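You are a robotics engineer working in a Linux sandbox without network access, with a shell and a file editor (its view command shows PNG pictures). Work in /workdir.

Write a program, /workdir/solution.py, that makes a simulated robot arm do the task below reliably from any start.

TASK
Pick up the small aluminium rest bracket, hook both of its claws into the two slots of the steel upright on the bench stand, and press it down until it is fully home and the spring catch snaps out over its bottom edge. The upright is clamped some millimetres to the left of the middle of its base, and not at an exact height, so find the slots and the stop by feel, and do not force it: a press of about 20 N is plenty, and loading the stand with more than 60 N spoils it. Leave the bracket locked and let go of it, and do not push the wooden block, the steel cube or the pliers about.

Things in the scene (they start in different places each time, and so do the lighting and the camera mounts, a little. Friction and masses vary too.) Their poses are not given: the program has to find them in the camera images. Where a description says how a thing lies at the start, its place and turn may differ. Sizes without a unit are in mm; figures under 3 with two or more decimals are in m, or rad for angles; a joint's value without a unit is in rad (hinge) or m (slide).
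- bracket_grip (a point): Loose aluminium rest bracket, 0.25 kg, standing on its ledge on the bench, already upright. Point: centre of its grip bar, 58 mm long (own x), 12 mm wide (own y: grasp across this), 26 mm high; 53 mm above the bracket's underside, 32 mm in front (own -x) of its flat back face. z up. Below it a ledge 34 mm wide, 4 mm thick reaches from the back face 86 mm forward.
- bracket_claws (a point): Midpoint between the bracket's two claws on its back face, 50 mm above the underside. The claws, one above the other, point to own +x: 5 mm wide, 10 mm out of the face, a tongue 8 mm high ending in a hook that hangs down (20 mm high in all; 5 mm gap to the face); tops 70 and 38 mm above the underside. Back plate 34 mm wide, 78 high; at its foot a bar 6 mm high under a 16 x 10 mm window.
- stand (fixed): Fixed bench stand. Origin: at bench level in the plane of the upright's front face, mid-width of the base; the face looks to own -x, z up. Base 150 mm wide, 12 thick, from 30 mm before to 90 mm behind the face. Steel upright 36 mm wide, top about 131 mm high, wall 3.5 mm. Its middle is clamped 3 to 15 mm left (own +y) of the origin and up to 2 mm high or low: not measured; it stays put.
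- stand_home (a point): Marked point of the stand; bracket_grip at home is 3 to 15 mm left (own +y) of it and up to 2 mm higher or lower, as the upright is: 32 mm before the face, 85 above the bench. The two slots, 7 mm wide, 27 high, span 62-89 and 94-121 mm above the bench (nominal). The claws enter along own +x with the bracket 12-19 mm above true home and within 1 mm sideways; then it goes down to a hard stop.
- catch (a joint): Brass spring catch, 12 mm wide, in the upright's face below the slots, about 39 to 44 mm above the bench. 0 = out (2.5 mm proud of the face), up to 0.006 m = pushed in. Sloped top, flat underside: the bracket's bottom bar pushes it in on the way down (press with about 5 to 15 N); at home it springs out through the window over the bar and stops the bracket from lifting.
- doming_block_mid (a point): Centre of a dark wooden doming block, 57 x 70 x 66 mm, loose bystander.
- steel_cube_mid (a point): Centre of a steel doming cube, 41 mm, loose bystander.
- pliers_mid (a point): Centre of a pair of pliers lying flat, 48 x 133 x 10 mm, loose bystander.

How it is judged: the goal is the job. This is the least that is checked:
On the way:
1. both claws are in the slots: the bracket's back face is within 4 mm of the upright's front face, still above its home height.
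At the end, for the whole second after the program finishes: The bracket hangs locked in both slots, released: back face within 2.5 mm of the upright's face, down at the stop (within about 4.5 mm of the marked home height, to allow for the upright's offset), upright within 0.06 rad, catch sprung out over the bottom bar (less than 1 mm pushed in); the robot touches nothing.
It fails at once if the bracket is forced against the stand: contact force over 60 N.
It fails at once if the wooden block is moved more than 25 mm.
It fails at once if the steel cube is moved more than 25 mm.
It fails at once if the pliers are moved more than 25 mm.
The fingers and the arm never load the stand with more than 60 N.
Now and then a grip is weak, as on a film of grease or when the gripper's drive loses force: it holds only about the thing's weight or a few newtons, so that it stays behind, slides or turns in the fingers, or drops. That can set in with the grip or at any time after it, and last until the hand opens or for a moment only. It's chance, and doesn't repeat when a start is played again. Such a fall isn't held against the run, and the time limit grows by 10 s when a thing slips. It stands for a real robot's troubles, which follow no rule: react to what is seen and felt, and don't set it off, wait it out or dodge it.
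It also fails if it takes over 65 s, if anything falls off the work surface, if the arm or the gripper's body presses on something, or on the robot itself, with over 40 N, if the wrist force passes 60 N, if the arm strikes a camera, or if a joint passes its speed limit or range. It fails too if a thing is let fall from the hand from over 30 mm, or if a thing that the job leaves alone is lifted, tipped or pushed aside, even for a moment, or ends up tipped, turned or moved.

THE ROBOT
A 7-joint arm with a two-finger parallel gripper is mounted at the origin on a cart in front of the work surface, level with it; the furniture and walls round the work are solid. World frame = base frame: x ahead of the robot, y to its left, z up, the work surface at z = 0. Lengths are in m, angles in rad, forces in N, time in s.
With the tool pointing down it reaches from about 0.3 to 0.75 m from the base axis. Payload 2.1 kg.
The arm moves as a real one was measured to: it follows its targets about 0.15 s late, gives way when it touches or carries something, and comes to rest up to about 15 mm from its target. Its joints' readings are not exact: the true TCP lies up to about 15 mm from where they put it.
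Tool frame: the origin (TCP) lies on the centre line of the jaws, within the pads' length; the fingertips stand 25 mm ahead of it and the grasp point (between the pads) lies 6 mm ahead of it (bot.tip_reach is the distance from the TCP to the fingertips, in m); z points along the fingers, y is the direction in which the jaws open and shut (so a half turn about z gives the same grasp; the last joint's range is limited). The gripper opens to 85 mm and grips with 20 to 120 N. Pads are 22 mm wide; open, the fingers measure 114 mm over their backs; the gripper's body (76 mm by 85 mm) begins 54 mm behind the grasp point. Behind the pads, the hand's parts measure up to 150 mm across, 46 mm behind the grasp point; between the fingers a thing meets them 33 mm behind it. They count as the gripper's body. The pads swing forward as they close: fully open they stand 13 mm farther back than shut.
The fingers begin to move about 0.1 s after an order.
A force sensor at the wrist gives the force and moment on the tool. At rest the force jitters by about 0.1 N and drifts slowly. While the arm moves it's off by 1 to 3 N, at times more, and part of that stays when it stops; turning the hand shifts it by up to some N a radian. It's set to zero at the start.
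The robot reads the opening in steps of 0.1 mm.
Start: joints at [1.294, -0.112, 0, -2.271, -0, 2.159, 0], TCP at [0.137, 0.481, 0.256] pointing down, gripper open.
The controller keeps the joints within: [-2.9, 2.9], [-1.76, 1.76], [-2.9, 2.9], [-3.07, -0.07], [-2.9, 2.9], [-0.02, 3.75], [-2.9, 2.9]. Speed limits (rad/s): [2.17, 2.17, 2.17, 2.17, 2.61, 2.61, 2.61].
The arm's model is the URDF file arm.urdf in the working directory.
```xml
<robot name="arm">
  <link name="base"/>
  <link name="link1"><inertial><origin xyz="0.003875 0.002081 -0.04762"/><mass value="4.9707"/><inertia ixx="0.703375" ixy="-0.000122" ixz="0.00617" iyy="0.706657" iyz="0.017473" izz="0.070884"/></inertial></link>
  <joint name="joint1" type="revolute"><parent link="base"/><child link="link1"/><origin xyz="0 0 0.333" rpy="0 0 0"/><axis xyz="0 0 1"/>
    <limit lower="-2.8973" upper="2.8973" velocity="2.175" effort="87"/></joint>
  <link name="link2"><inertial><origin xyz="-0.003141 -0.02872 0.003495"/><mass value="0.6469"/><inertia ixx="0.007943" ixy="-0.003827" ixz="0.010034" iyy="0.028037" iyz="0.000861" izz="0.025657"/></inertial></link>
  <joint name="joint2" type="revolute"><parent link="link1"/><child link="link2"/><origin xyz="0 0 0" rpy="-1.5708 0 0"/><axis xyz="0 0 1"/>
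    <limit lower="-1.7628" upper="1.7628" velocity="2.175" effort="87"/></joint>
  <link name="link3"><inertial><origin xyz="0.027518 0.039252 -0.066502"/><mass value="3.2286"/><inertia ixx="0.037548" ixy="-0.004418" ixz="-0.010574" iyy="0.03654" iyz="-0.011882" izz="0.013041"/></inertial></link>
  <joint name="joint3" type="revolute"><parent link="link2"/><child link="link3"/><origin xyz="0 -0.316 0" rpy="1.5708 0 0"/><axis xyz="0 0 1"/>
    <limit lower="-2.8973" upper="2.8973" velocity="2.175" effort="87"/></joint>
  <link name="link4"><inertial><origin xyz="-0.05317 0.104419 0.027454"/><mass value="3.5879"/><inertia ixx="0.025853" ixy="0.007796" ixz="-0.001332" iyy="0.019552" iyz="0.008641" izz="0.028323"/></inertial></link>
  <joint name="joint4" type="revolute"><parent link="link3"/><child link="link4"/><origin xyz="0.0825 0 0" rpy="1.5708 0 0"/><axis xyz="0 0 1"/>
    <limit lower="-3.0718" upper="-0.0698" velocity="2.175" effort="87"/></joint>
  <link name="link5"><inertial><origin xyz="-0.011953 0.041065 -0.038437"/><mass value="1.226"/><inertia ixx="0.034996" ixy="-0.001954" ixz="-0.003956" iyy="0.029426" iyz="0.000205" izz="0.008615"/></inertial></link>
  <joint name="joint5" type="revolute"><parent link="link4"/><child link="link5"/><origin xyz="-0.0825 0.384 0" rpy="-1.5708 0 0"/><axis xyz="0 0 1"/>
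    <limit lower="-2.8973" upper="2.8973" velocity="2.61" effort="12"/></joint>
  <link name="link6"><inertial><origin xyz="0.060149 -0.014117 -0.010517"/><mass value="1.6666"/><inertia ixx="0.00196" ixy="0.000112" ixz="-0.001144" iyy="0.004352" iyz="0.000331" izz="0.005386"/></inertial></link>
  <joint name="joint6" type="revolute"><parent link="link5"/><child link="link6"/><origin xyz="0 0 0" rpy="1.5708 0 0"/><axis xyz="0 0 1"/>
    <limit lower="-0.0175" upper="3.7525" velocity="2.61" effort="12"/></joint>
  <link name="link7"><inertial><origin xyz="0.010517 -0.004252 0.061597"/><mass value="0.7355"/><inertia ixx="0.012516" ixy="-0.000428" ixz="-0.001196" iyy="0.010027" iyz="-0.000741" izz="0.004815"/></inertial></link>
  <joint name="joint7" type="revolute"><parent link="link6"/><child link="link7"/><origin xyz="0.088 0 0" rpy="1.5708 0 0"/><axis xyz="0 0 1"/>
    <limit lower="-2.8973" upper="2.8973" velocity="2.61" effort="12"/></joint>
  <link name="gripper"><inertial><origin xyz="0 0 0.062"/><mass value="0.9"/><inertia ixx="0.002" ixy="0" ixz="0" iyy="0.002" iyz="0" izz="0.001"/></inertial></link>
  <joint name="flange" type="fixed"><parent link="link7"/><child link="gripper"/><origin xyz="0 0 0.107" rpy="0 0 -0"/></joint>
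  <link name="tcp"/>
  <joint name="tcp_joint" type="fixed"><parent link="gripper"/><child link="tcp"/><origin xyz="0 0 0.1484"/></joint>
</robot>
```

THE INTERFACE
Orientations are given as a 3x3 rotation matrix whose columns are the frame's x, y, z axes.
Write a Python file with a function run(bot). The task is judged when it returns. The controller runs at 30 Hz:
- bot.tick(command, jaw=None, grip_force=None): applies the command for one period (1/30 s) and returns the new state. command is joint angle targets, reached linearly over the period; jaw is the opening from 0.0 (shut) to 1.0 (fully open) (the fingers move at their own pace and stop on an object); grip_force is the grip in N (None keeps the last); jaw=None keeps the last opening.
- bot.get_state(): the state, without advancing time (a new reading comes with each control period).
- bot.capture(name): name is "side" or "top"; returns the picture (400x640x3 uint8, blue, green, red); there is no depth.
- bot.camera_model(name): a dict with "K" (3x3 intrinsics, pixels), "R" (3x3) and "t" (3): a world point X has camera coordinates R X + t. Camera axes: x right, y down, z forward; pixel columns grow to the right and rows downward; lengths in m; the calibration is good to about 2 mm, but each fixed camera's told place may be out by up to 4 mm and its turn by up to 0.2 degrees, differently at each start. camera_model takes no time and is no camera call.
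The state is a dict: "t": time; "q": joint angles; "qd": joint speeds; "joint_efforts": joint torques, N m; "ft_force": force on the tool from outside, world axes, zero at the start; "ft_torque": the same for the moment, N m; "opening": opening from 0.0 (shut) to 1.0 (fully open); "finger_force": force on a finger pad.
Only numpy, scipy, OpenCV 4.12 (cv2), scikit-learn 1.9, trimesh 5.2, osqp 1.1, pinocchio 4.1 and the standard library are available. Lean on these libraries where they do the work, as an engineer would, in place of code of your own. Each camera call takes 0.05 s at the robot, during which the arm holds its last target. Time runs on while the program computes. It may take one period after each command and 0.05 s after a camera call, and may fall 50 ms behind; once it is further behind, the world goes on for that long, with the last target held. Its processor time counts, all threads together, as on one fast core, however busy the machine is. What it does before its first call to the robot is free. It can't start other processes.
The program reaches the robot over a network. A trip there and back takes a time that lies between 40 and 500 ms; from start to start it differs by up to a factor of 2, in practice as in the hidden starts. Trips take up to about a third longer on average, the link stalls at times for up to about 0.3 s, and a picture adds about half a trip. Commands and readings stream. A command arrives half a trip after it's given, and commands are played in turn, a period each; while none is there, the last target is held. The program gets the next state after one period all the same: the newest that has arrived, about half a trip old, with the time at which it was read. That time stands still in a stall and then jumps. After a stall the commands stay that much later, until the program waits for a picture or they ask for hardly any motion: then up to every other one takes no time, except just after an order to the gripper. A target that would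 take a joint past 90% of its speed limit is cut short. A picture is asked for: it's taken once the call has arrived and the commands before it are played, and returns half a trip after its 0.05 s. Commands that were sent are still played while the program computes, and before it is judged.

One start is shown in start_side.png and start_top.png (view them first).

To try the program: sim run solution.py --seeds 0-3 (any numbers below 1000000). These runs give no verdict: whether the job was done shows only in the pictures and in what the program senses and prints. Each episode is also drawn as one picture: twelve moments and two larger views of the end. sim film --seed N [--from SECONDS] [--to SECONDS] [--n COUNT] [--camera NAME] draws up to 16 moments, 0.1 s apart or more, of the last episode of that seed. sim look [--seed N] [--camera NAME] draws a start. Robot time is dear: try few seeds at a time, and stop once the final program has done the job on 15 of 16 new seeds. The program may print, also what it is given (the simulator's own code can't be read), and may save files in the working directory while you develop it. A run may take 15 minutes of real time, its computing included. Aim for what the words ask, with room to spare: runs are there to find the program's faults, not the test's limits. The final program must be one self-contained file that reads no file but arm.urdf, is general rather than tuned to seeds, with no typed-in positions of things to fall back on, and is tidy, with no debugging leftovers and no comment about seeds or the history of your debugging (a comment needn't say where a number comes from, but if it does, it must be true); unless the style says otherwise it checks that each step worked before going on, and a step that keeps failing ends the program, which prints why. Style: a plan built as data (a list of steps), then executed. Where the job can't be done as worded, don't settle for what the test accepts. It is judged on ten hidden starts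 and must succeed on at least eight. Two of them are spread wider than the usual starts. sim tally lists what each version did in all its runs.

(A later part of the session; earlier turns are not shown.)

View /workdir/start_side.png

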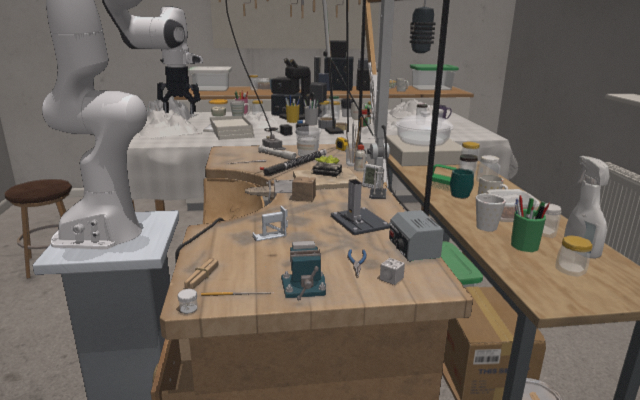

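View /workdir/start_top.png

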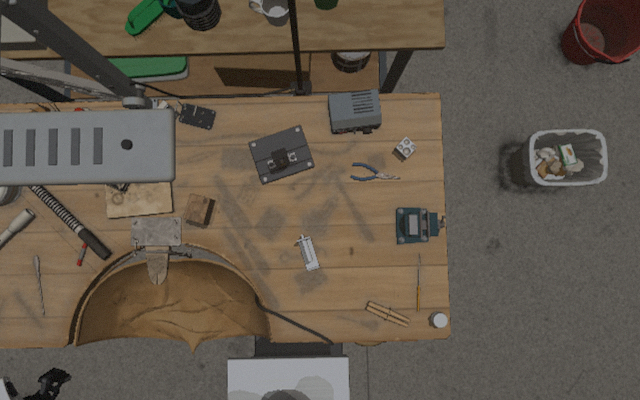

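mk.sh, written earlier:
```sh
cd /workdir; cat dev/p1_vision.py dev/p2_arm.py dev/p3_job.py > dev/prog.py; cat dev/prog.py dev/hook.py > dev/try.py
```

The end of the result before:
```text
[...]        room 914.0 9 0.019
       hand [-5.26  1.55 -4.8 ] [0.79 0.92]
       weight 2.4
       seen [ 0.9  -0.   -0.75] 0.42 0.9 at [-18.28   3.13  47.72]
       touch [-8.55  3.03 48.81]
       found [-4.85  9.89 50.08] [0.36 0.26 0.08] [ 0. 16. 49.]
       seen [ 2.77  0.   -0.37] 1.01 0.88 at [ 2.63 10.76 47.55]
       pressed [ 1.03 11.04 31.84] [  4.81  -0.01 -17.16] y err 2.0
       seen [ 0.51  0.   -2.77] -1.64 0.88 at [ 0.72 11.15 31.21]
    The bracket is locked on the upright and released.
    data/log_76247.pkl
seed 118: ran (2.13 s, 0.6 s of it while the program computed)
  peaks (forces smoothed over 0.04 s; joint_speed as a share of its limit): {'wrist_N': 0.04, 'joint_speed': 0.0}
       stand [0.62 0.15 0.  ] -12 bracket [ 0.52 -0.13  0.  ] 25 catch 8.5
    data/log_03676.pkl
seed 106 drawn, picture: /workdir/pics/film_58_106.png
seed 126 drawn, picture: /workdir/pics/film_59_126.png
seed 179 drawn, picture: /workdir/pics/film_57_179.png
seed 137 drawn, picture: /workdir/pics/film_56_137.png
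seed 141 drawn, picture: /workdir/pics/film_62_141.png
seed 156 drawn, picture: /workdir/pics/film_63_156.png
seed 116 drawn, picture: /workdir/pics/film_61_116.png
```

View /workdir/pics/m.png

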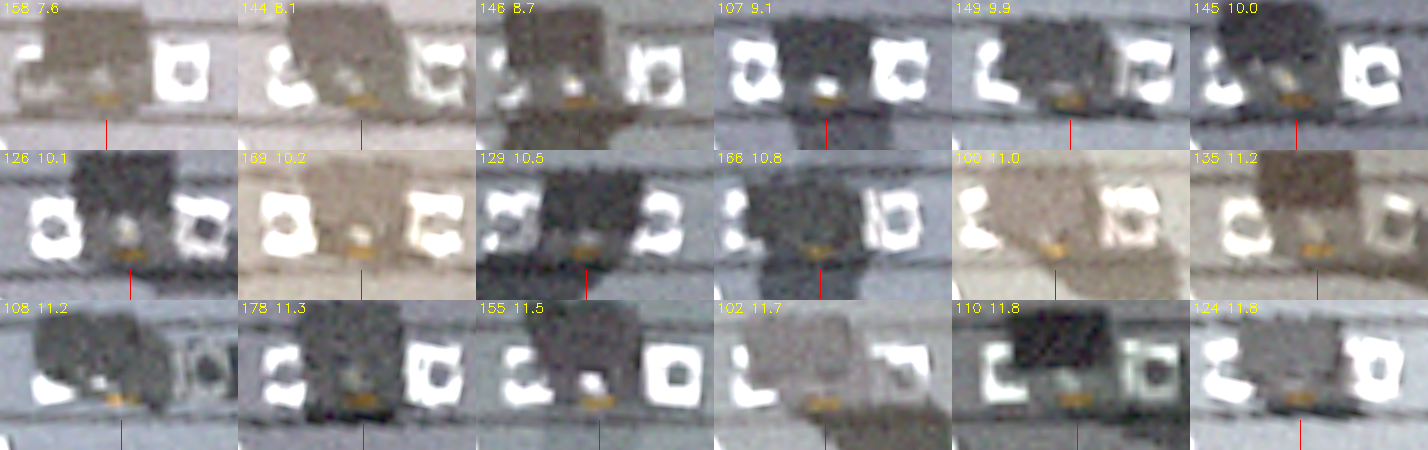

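```bash
cd /workdir && sh dev/mk.sh; grep -v '#D$' dev/prog.py > solution.py; wc -l solution.py; cat -n solution.py | sed -n 1,420p
```

```bash
cd /workdir && cat -n solution.py | sed -n 420,760p
```

```bash
cd /workdir && cat -n solution.py | sed -n 760,1200p; cat dev/hook.py; sim tally
```

```text
995 solution.py
     1	"""Hook the rest bracket into the stand's upright and press it home.
     2	
     3	The cameras find the bracket, the stand and the hand's true place; the slots
     4	and the stop are found by feel.  PLAN, at the end of the file, lists the steps.
     5	
     6	Frames: the bracket's origin is at the foot of its back face, the stand's is at
     7	bench level in the upright's face.  In both, x points the way the claws enter.
     8	"""
     9	import itertools
    10	from collections import Counter, deque, namedtuple
    11	
    12	import cv2
    13	import numpy as np
    14	import pinocchio as pin
    15	from scipy.optimize import least_squares
    16	
    17	MM = 1e-3
    18	DT = 1 / 30
    19	STROKE = 85 * MM                              # the fingers' full opening
    20	
    21	
    22	class StepFailed(Exception):
    23	    """A step did not do what it should; the message says why."""
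    24	
    25	
    26	# ---------------------------------------------------------------- geometry
    27	
    28	def pose(p=(0, 0, 0), yaw=0., pitch=0., roll=0.):
    29	    return pin.SE3(pin.rpy.rpyToMatrix(roll, pitch, yaw), np.array(p, float))
    30	
    31	
    32	def yaw_of(T):
    33	    return np.arctan2(T.rotation[1, 0], T.rotation[0, 0])
    34	
    35	
    36	def place(T, points):
    37	    return np.asarray(points, float) @ T.rotation.T + T.translation
    38	
    39	
    40	def blend(A, B, u):
    41	    turn = pin.log3(B.rotation @ A.rotation.T)
    42	    return pin.SE3(pin.exp3(u * turn) @ A.rotation, (1 - u) * A.translation + u * B.translation)
    43	
    44	
    45	def ease(u):
    46	    u = np.clip(u, 0, 1)
    47	    return u ** 3 * (10 - 15 * u + 6 * u * u)
    48	
    49	
    50	def box(x, y, z):
    51	    return np.array(list(itertools.product(x, y, z))) * MM
    52	
    53	
    54	def prism(half_x, outline):
    55	    return np.array([(x, y, z) for x in (-half_x, half_x) for y, z in outline]) * MM
    56	
    57	
    58	BRACKET = [
    59	    box((-86, 0), (-17, 17), (0, 4)),                                   # ledge
    60	    box((-86, -83), (-17, 17), (4, 11)),                                # its lip
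    61	    box((-3, 0), (-17, 17), (0, 78)),                                   # back plate
    62	    box((-61, -3), (-6, 6), (40, 66)),                                  # grip bar
    63	    box((-61, -53), (-5, 5), (4, 40)),                                  # post
    64	    np.vstack([box([-53], (-3, 3), (34, 42)), box([-5], (-3, 3), (5, 13))]),  # brace
    65	    box((0, 10), (-2.5, 2.5), (62, 70)), box((5, 10), (-2.5, 2.5), (50, 62)),
    66	    box((0, 10), (-2.5, 2.5), (30, 38)), box((5, 10), (-2.5, 2.5), (18, 30)),
    67	]
    68	SCREWS = box((-19, 79), (-62, 62), [15])
    69	WRIST = [box((-60, 60), (-60, 60), (-330, -150))]
    70	
    71	
    72	def hand_parts(opening):
    73	    """Convex pieces of the gripper, in the tool frame, at an opening of 0 to 1."""
    74	    gap = 42.5 * opening
    75	    swing = np.arccos((gap - 5.7) / 57.5)
    76	    y, z = gap + 7.5, -76.7 + 57.5 * np.sin(swing)                      # finger hinge
    77	    ky, kz = 30.6 + 31.7 * np.cos(swing - .99), -82.7 + 31.7 * np.sin(swing - .99)  # knuckle
    78	    finger = [
    79	        prism(11, [(gap, z + 7), (gap + 7, z + 7), (gap, z + 44.5), (gap + 7, z + 44.5)]),
    80	        prism(12, [(y - 5, z - 4), (y + 22, z - 10), (y + 22, z - 2), (y - 5, z + 7)]),
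    81	        prism(7, [(y - 5, z), (y + 9, z), (y + 3, z + 43), (y - 5, z + 43)]),
    82	        prism(17, [(7, -77), (19, -81), (y + 5, z - 3), (y - 5, z)]),
    83	        prism(10, [(ky - 5, kz - 4), (ky + 5, kz - 6), (y + 22, z - 6), (y + 12, z - 6)]),
    84	        prism(7, [(30, -87), (30, -76), (ky, kz + 5), (ky + 5, kz - 4)]),
    85	    ]
    86	    rim = np.linspace(0, 2 * np.pi, 12, endpoint=False)
    87	    body = [np.array([(37.5 * np.cos(a), 37.5 * np.sin(a), h) for a in rim for h in (-148, -104)]) * MM,
    88	            prism(15, [(-37, -104), (37, -104), (-37, -78), (37, -78), (-15, -60), (15, -60)])]
    89	    return body + finger + [part * [1, -1, 1] for part in finger]
    90	
    91	
    92	# ------------------------------------------------------------------ vision
    93	
    94	class Camera:
    95	    def __init__(self, model):
    96	        self.K, self.R, self.t = (np.array(model[key], float) for key in "KRt")
    97	        self.centre = -self.R.T @ self.t
    98	        self.empty = None                     # the scene without bracket and arm
    99	
   100	    def project(self, points):
   101	        p = (np.asarray(points) @ self.R.T + self.t) @ self.K.T
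   102	        return p[..., :2] / p[..., 2:]
   103	
   104	    def lift(self, pixel, height):
   105	        ray = self.R.T @ np.linalg.solve(self.K, [*pixel, 1.])
   106	        return self.centre + ray * (height - self.centre[2]) / ray[2]
   107	
   108	    def sample(self, image, points):
   109	        return cv2.remap(image, self.project(points).astype(np.float32), None, cv2.INTER_LINEAR)
   110	
   111	    def cover(self, parts, T, window, fine=4):
   112	        """Share of each pixel of the window (u, v, width, height) that the parts cover."""
   113	        u, v, width, height = window
   114	        canvas = np.zeros((height * fine, width * fine), np.uint8)
   115	        corners = (self.project(place(T, np.vstack(parts))) - [u - .5, v - .5]) * fine - .5
   116	        ends = np.cumsum([len(part) for part in parts])[:-1]
   117	        for outline in np.split(np.round(corners * 16).astype(np.int32), ends):
   118	            cv2.fillConvexPoly(canvas, cv2.convexHull(outline), 255, cv2.LINE_8, 4)
   119	        return cv2.resize(canvas, (width, height), interpolation=cv2.INTER_AREA) / np.float32(255)
   120	
   121	
   122	def grown(cover, pixels):
   123	    return cv2.dilate(np.uint8(cover > 0), np.ones((2 * pixels + 1,) * 2, np.uint8))
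   124	
   125	
   126	class View:
   127	    """Where, near a point, a picture shows something grey in place of the empty scene."""
   128	
   129	    def __init__(self, camera, image, point, radius, greys, hiders=()):
   130	        self.camera = camera
   131	        size = 2 * radius + 1
   132	        corner = np.round(camera.project(point)).astype(int) - radius
   133	        u, v = np.clip(corner, 0, np.array(image.shape[1::-1]) - size)
   134	        self.window = (u, v, size, size)
   135	        seen, empty = (a[v:v + size, u:u + size] for a in (image, camera.empty))
   136	        shade = np.clip((seen * empty).sum(2) / (np.square(empty).sum(2) + 1), .4, 1.05)
   137	        not_scene = np.linalg.norm(seen - shade[..., None] * empty, axis=2) + np.clip(40 * (1 - shade), 0, 5)
   138	        grey = seen.mean(2)
   139	        warmth = np.maximum(seen[..., 2] - seen[..., 0] - .03 * grey, 0)
   140	        not_thing = np.hypot(.7 * warmth, 1.7 * (grey - np.clip(grey, *greys))) + 3
   141	        not_scene = np.maximum(not_scene - 2, .1)
   142	        self.thing = np.clip(1.4 * not_scene / (not_scene + not_thing) - .2, 0, 1)
   143	        self.weight = np.clip((not_scene + not_thing) / 25, 0, 1)
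   144	        for parts, T in hiders:
   145	            self.weight *= 1 - grown(camera.cover(parts, T, self.window), 1)
   146	
   147	    def misfit(self, parts, T):
   148	        error = self.weight * (self.camera.cover(parts, T, self.window) - self.thing)
   149	        return cv2.GaussianBlur(error, (0, 0), .8).ravel()
   150	
   151	    def votes(self, parts, T, shifts):
   152	        """Support for the outline at pose T when it is moved by each of the world shifts."""
   153	        support = self.weight * (2 * self.thing - 1)
   154	        table = cv2.filter2D(support, -1, self.camera.cover(parts, T, self.window, 2), borderType=cv2.BORDER_CONSTANT)
   155	        pixels = self.camera.project(T.translation + shifts) - self.camera.project(T.translation)
   156	        u, v = np.clip(np.round(pixels).astype(int) + self.window[2] // 2, 0, self.window[2] - 1).T
   157	        return table[v, u]
   158	
   159	    def overlap(self, parts, T):
   160	        """Intersection over union of the outline and what shows in and around it."""
   161	        cover = self.camera.cover(parts, T, self.window)
   162	        shown = np.clip(self.weight * (2 * self.thing - 1), 0, 1) * grown(cover, 5)
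   163	        return np.minimum(cover, shown).sum() / np.maximum(cover, shown).sum()
   164	
   165	    def match(self, parts, T):
   166	        """Share of the outline's visible area that is filled."""
   167	        area = self.weight * self.camera.cover(parts, T, self.window)
   168	        return (area * self.thing).sum() / (area.sum() + 5)
   169	
   170	
   171	def grid(*reaches, step=2 * MM):
   172	    return np.array(list(itertools.product(*(np.arange(-r, r + step / 2, step) for r in reaches))))
   173	
   174	
   175	def fit(views, parts, guesses, shifts, free, pivot=(0, 0, 0), rounds=8):
   176	    """Pose that best explains the views: the best guess and shift, refined on the free axes.
   177	
   178	    Axes 0-2 slide along and 3-5 turn about the thing's own x, y, z through the pivot.
   179	    """
   180	    votes = np.array([sum(view.votes(parts, T, shifts) for view in views) for T in guesses])
   181	    guess, shift = np.unravel_index(votes.argmax(), votes.shape)
   182	    start = pose(shifts[shift]) * guesses[guess] * pose(pivot)
   183	
   184	    def moved(x):
   185	        change = np.zeros(6)
   186	        change[list(free)] = x
   187	        return start * pin.SE3(pin.exp3(change[3:] * .025), change[:3] * MM) * pose(pivot).inverse()
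   188	
   189	    def misfit(x):
   190	        return np.concatenate([view.misfit(parts, moved(x)) for view in views] + [.02 * x])
   191	
   192	    def slopes(x):
   193	        return np.transpose([(misfit(x + d) - misfit(x - d)) / 2 for d in np.eye(len(x))])
   194	
   195	    return moved(least_squares(misfit, np.zeros(len(free)), slopes, xtol=.01, ftol=1e-3, max_nfev=rounds).x)
   196	
   197	
   198	class BenchMap:
   199	    """The top picture redrawn as a map of the bench within the arm's reach."""
   200	    CELL = 2.5 * MM
   201	
   202	    def __init__(self, camera, image):
   203	        self.x, self.y = np.meshgrid(np.arange(.25, .87, self.CELL), np.arange(-.4, .33, self.CELL))
   204	        colour = camera.sample(image, np.dstack([self.x, self.y, np.full_like(self.x, 12 * MM)]))
   205	        warmth = (colour[..., 2] - colour[..., 0]) / (colour[..., 2] + colour[..., 0] + 10)
   206	        metal = np.clip(1.75 - 2.5 * warmth / np.median(warmth), 0, 1)
   207	        level = colour / np.median(colour.reshape(-1, 3), axis=0)
   208	        self.dark = np.float32(metal * (level[..., 2] < .7))
   209	        self.light = np.float32(metal * np.clip(2 * level[..., 0] - 1.4, 0, 1))
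   210	
   211	    def rectangles(self, layer, size, step, rim=12 * MM):
   212	        """Yields the score and centre pose of rectangles that stand out in a layer, best first."""
   213	        cells = int((np.hypot(*size) / 2 + rim) / self.CELL) + 1
   214	        y, x = np.mgrid[-cells:cells + 1, -cells:cells + 1] * self.CELL
   215	        yaws, scores = np.radians(np.arange(-90, 90, step)), []
   216	        for c, s in zip(np.cos(yaws), np.sin(yaws)):
   217	            out = np.maximum(np.abs(c * x + s * y) - size[0] / 2, np.abs(c * y - s * x) - size[1] / 2)
   218	            inside, around = out < 0, (out > 0) & (out < rim)
   219	            scores.append(cv2.filter2D(layer, -1, np.float32(inside / inside.sum() - around / around.sum())))
   220	        best, turn = np.max(scores, axis=0), np.argmax(scores, axis=0)
   221	        while True:
   222	            cell = np.unravel_index(best.argmax(), best.shape)
   223	            yield best[cell], pose([self.x[cell], self.y[cell], 0], yaws[turn[cell]])
   224	            best[np.hypot(self.x - self.x[cell], self.y - self.y[cell]) < .06] = 0
   225	
   226	
   227	def bright_spots(image, pixels, reach):
   228	    """Centres and strengths of a pattern of small bright spots expected near the pixels."""
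   229	    bright = np.maximum(cv2.morphologyEx(image[..., 0], cv2.MORPH_TOPHAT, np.ones((7, 7))) - 20, 0)
   230	    size = (2 * reach + 1,) * 2
   231	    smooth = np.minimum(cv2.GaussianBlur(bright, (0, 0), 1), 35)
   232	    total = sum(cv2.getRectSubPix(smooth, size, tuple(map(float, p))) for p in pixels)
   233	    centres = pixels + np.array(np.unravel_index(total.argmax(), size))[::-1] - reach
   234	    v, u = np.mgrid[-4:5, -4:5]
   235	    strengths = np.zeros(len(pixels))
   236	    for _, k in itertools.product(range(4), range(len(pixels))):
   237	        spot = cv2.getRectSubPix(bright, (9, 9), tuple(map(float, centres[k]))) * (np.hypot(u, v) < 3.7)
   238	        strengths[k] = spot.sum()
   239	        centres[k] += np.array([(spot * u).sum(), (spot * v).sum()]) / (strengths[k] + 1)
   240	    return centres, strengths
   241	
   242	
   243	def locate_stand(top, image, bench):
   244	    """Pose of the stand, from its dark base and the four screws in it."""
   245	    score, centre = next(bench.rectangles(bench.dark, (.12, .15), 6))
   246	    if score < .55:
   247	        raise StepFailed("the stand's base is not in the top picture")
   248	    rough = centre * pose([-30 * MM, 0, 0])
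   249	    pixels, _ = bright_spots(image, top.project(place(rough, SCREWS)), 3)
   250	    screws = np.array([top.lift(pixel, SCREWS[0, 2]) for pixel in pixels])
   251	    result = least_squares(lambda x: (place(pose([x[0], x[1], 0], x[2]), SCREWS) - screws).ravel() / MM,
   252	                           [*rough.translation[:2], yaw_of(rough)])
   253	    if np.abs(result.fun).max() > 2.5:
   254	        raise StepFailed("the stand's screws do not fit its base")
   255	    return pose([*result.x[:2], 0], result.x[2])
   256	
   257	
   258	def locate_catch(top, image, stand):
   259	    """How far left of the base's middle the brass catch shows: the first guess for the slots."""
   260	    y, x = np.meshgrid(np.arange(-12, 30.1, .5) * MM, np.arange(-4, 2.1) * MM)
   261	    colour = top.sample(image, place(stand, np.dstack([x, y, np.full_like(x, 42 * MM)])))
   262	    brass = (colour[..., 2] - colour[..., 0]).mean(0)
   263	    score = np.convolve(brass, np.r_[[-1.] * 6, [.5] * 24, [-1.] * 6], "valid")
   264	    middles = y[0, 17:-18]
   265	    return np.clip(middles[score.argmax()], 3 * MM, 15 * MM)
   266	
   267	
   268	def align_side_camera(side, image, stand):
   269	    """Shift the side camera's model so that it agrees with the top camera about the screws."""
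   270	    expected = side.project(place(stand, SCREWS))
   271	    pixels, strengths = bright_spots(image, expected, 5)
   272	    shifts = (pixels - expected)[strengths > 30]
   273	    pairs = [(np.linalg.norm(a - b), tuple((a + b) / 2)) for a, b in itertools.combinations(shifts, 2)]
   274	    if pairs and min(pairs)[0] < 1:           # hidden screws give stray shifts that agree with no other
   275	        side.K[:2, 2] += shifts[np.linalg.norm(shifts - min(pairs)[1], axis=1) < .5].mean(0)
   276	
   277	
   278	BRACKET_GREYS = (55, 255)
   279	HAND_GREYS = (10, 120)
   280	BAR = np.array([-32, 0, 53]) * MM
   281	MIDDLE = np.array([-38, 0, 35]) * MM
   282	
   283	
   284	def paint_out(camera, image, poses, margin):
   285	    """Take the picture, with the bracket painted over at these poses, as the empty scene."""
   286	    cover = sum(camera.cover(BRACKET, T, (0, 0, *image.shape[1::-1]), 1) for T in poses)
   287	    camera.empty = np.float32(cv2.inpaint(np.uint8(image), grown(cover, margin), 3, cv2.INPAINT_TELEA))
   288	
   289	
   290	def locate_standing_bracket(pictures, bench):
   291	    """Pose of the bracket at the start, when there is no picture of the scene without it."""
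   292	    def view_of(camera, image, poses):
   293	        paint_out(camera, image, poses, 6)
   294	        return View(camera, image, poses[0].act(MIDDLE), 32, BRACKET_GREYS)
   295	
   296	    found = []
   297	    for _, centre in itertools.islice(bench.rectangles(bench.light, (.088, .034), 10), 4):
   298	        ends = [centre * pose(yaw=end) * pose([41 * MM, 0, 0]) for end in (0, np.pi)]
   299	        top = view_of(*pictures[0], ends)
   300	        ends = [fit([top], BRACKET, [end], grid(.01, .01, 0), (0, 1, 5), MIDDLE) for end in ends]
   301	        found.append((max(top.overlap(BRACKET, T) for T in ends), top, ends))
   302	    overlap, top, ends = max(found, key=lambda item: item[0])
   303	    if overlap < .7:
   304	        raise StepFailed("the bracket is not in the top picture")
   305	    side = view_of(*pictures[1], ends)        # from the side, the end with the claws is plain to see
   306	    return max(ends, key=lambda T: 2 * top.overlap(BRACKET, T) + side.overlap(BRACKET, T))
   307	
   308	
   309	def locate_loose_bracket(pictures, near):
   310	    """Full pose of the bracket where it has come to rest, not far from the point where it was last held."""
   311	    (top, image), _ = pictures
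   312	    bench = BenchMap(top, image)
   313	    changed = bench.light * (BenchMap(top, top.empty).light < .5) * (np.hypot(bench.x - near[0], bench.y - near[1]) < .15)
   314	    cell = np.unravel_index(cv2.GaussianBlur(changed, (0, 0), 7).argmax(), changed.shape)
   315	    x, y = bench.x[cell], bench.y[cell]
   316	    views = [View(camera, image, [x, y, 25 * MM], 40, BRACKET_GREYS) for camera, image in pictures]
   317	    found = []
   318	    for roll, height in ((0, 38 * MM), (np.pi / 2, 20 * MM), (-np.pi / 2, 20 * MM)):     # standing, or on a side
   319	        guesses = [pose([x, y, height], yaw, 0, roll) * pose(-MIDDLE) for yaw in np.radians(np.arange(0, 360, 12))]
   320	        found.append(fit(views, BRACKET, guesses, grid(.03, .03, .006, step=3 * MM), range(6), MIDDLE, 15))
   321	    bracket = min(found, key=lambda T: sum(np.square(view.misfit(BRACKET, T)).sum() for view in views))
   322	    if views[0].match(BRACKET, bracket) < .7:
   323	        raise StepFailed("the bracket is not to be seen")
   324	    return bracket
   325	
   326	
   327	def locate_block(top, side, stand):
   328	    """Points of the wooden block's footprint, in the stand's frame, if it stands near the front; else none.
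   329	
   330	    The top camera must show the four edges of its top face.  The side camera must
   331	    show dark wood under a lighter top face there, which tells it from its shadow.
   332	    """
   333	    cell, a, b = 1.5 * MM, 19, 23             # a, b: half sides of the block, in cells
   334	    plane = np.dstack([*np.mgrid[-105:106, -105:106] * cell, np.zeros((211, 211))])
   335	    front = stand * pose([-.13, .05, 0])
   336	    level = np.log(top.empty[..., 2] + 10)
   337	    blue, _, red = cv2.split(cv2.GaussianBlur(side.empty, (0, 0), .7))
   338	    bench = np.percentile(side.sample(red, place(front, plane)), 75)
   339	    dark_wood = np.float32(np.clip((.9 - red / bench) / .15, 0, 1) * (red > 1.15 * blue))
   340	
   341	    def from_side(layer, points, height):
   342	        return cv2.blur(side.sample(layer, points + [0, 0, height * MM]), (2 * b, 2 * a))
   343	
   344	    found = []
   345	    for yaw in np.radians(np.arange(0, 180, 4)):
   346	        points = place(front * pose(yaw=yaw), plane)
   347	        slopes = np.minimum(np.abs(np.gradient(top.sample(level, points + [0, 0, 66 * MM]))) / .08, 1)
   348	        ends, sides = cv2.blur(slopes[0], (2 * b - 5, 1)), cv2.blur(slopes[1], (1, 2 * a - 5))
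   349	        edges = (np.roll(ends, a, 0) * np.roll(ends, -a, 0) * np.roll(sides, b, 1) * np.roll(sides, -b, 1)) ** .25
   350	        body = np.minimum(from_side(dark_wood, points, 3), from_side(dark_wood, points, 38))
   351	        lid = np.clip((from_side(red, points, 66) / from_side(red, points, 38) - 1.05) / .2, 0, 1)
   352	        score = edges * body ** 2 * lid * (np.linalg.norm(plane, axis=2) < .1)
   353	        best = np.unravel_index(score.argmax(), score.shape)
   354	        found.append((score[best], stand.inverse() * pose(points[best], yaw_of(stand) + yaw)))
   355	    score, T = max(found, key=lambda item: item[0])
   356	    return place(T, grid(a * cell, b * cell, 0, step=cell)) if score > .45 else np.empty((0, 3))
   357	
   358	
   359	# --------------------------------------------------------------------- arm
   360	
   361	class Arm:
   362	    """Moves the tool accurately, although the servo is soft and its joints stick.
   363	
   364	    The servo acts as a spring and damper, so a joint target set off from the
   365	    reference asks for a torque.  That pays for friction, inertia and contact.
   366	    """
   367	    JOINT_SPRING = np.diag([40., 30, 50, 25, 35, 25, 10])
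   368	    JOINT_DAMPER = np.diag([4., 6, 5, 5, 3, 2, 1])
   369	    FLANGE_SPRING = np.diag([750.] * 3 + [15.] * 3)
   370	    FLANGE_DAMPER = np.diag([37.] * 3 + [2.] * 3)
   371	    FRICTION = np.array([.97, 1.45, .82, .72, .92, .85, .37])
   372	    SAG = np.array([-.06, -.92, -.27, .73, .04, .27, 0])
   373	    DELAY = 4                                 # periods from a command to the reading that shows it
   374	
   375	    def __init__(self, bot):
   376	        self.bot = bot
   377	        self.model = pin.buildModelFromUrdf("arm.urdf")
   378	        self.data = self.model.createData()
   379	        self.tcp, self.flange = map(self.model.getFrameId, ("tcp", "gripper"))
   380	        self.limits = self.model.lowerPositionLimit + .05, self.model.upperPositionLimit - .05
   381	        self.state = bot.get_state()
   382	        self.fresh = True                     # false while the link stalls
   383	        self.ref = np.array(self.state["q"])
   384	        self.speed = np.zeros(7)
   385	        self.past = deque([self.ref] * self.DELAY, maxlen=self.DELAY)
   386	        self.rubbing = np.zeros(7)            # -1 to 1: the way each joint is about to slide
   387	        self.trim = np.zeros(7)
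   388	        self.payload = 0.
   389	        self.force_zero = np.zeros(3)
   390	        self.errors = np.zeros(10)            # of the joint readings (7) and the cameras' frame (3)
   391	        self.doubt = np.diag([.005 ** 2] * 7 + [.003 ** 2] * 3)
   392	
   393	    # kinematics, in the cameras' frame
   394	
   395	    def fk(self, q):
   396	        pin.framesForwardKinematics(self.model, self.data, q + self.errors[:7])
   397	        return pose(self.errors[7:]) * self.data.oMf[self.tcp]
   398	
   399	    def jacobian(self, q, frame):
   400	        return pin.computeFrameJacobian(self.model, self.data, q, frame, pin.LOCAL_WORLD_ALIGNED).copy()
   401	
   402	    def joint_motion(self, q, twist, elbow=0.):
   403	        """Joint change for a small tool motion; the spare freedom keeps the elbow on top."""
   404	        J = np.vstack([self.jacobian(q, self.tcp), .05 * np.eye(7)[2]])
   405	        return np.linalg.solve(J.T @ J + 1e-5 * np.eye(7), J.T @ np.r_[twist, .05 * elbow])
   406	
   407	    def ik(self, goal, q):
   408	        for _ in range(80):
   409	            T = self.fk(q)
   410	            twist = np.r_[goal.translation - T.translation, pin.log3(goal.rotation @ T.rotation.T)]
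   411	            change = self.joint_motion(q, twist, -q[2])
   412	            q = np.clip(q + change / max(1, np.abs(change).max() / .3), *self.limits)
   413	            if np.abs(change).max() < 1e-4:
   414	                break
   415	        if np.abs(twist).max() > .005:
   416	            raise StepFailed("the arm cannot reach there")
   417	        return q
   418	
   419	    def correct(self, seen):
   420	        """Kalman update of the reading errors from the tool's position as the cameras see it."""
```

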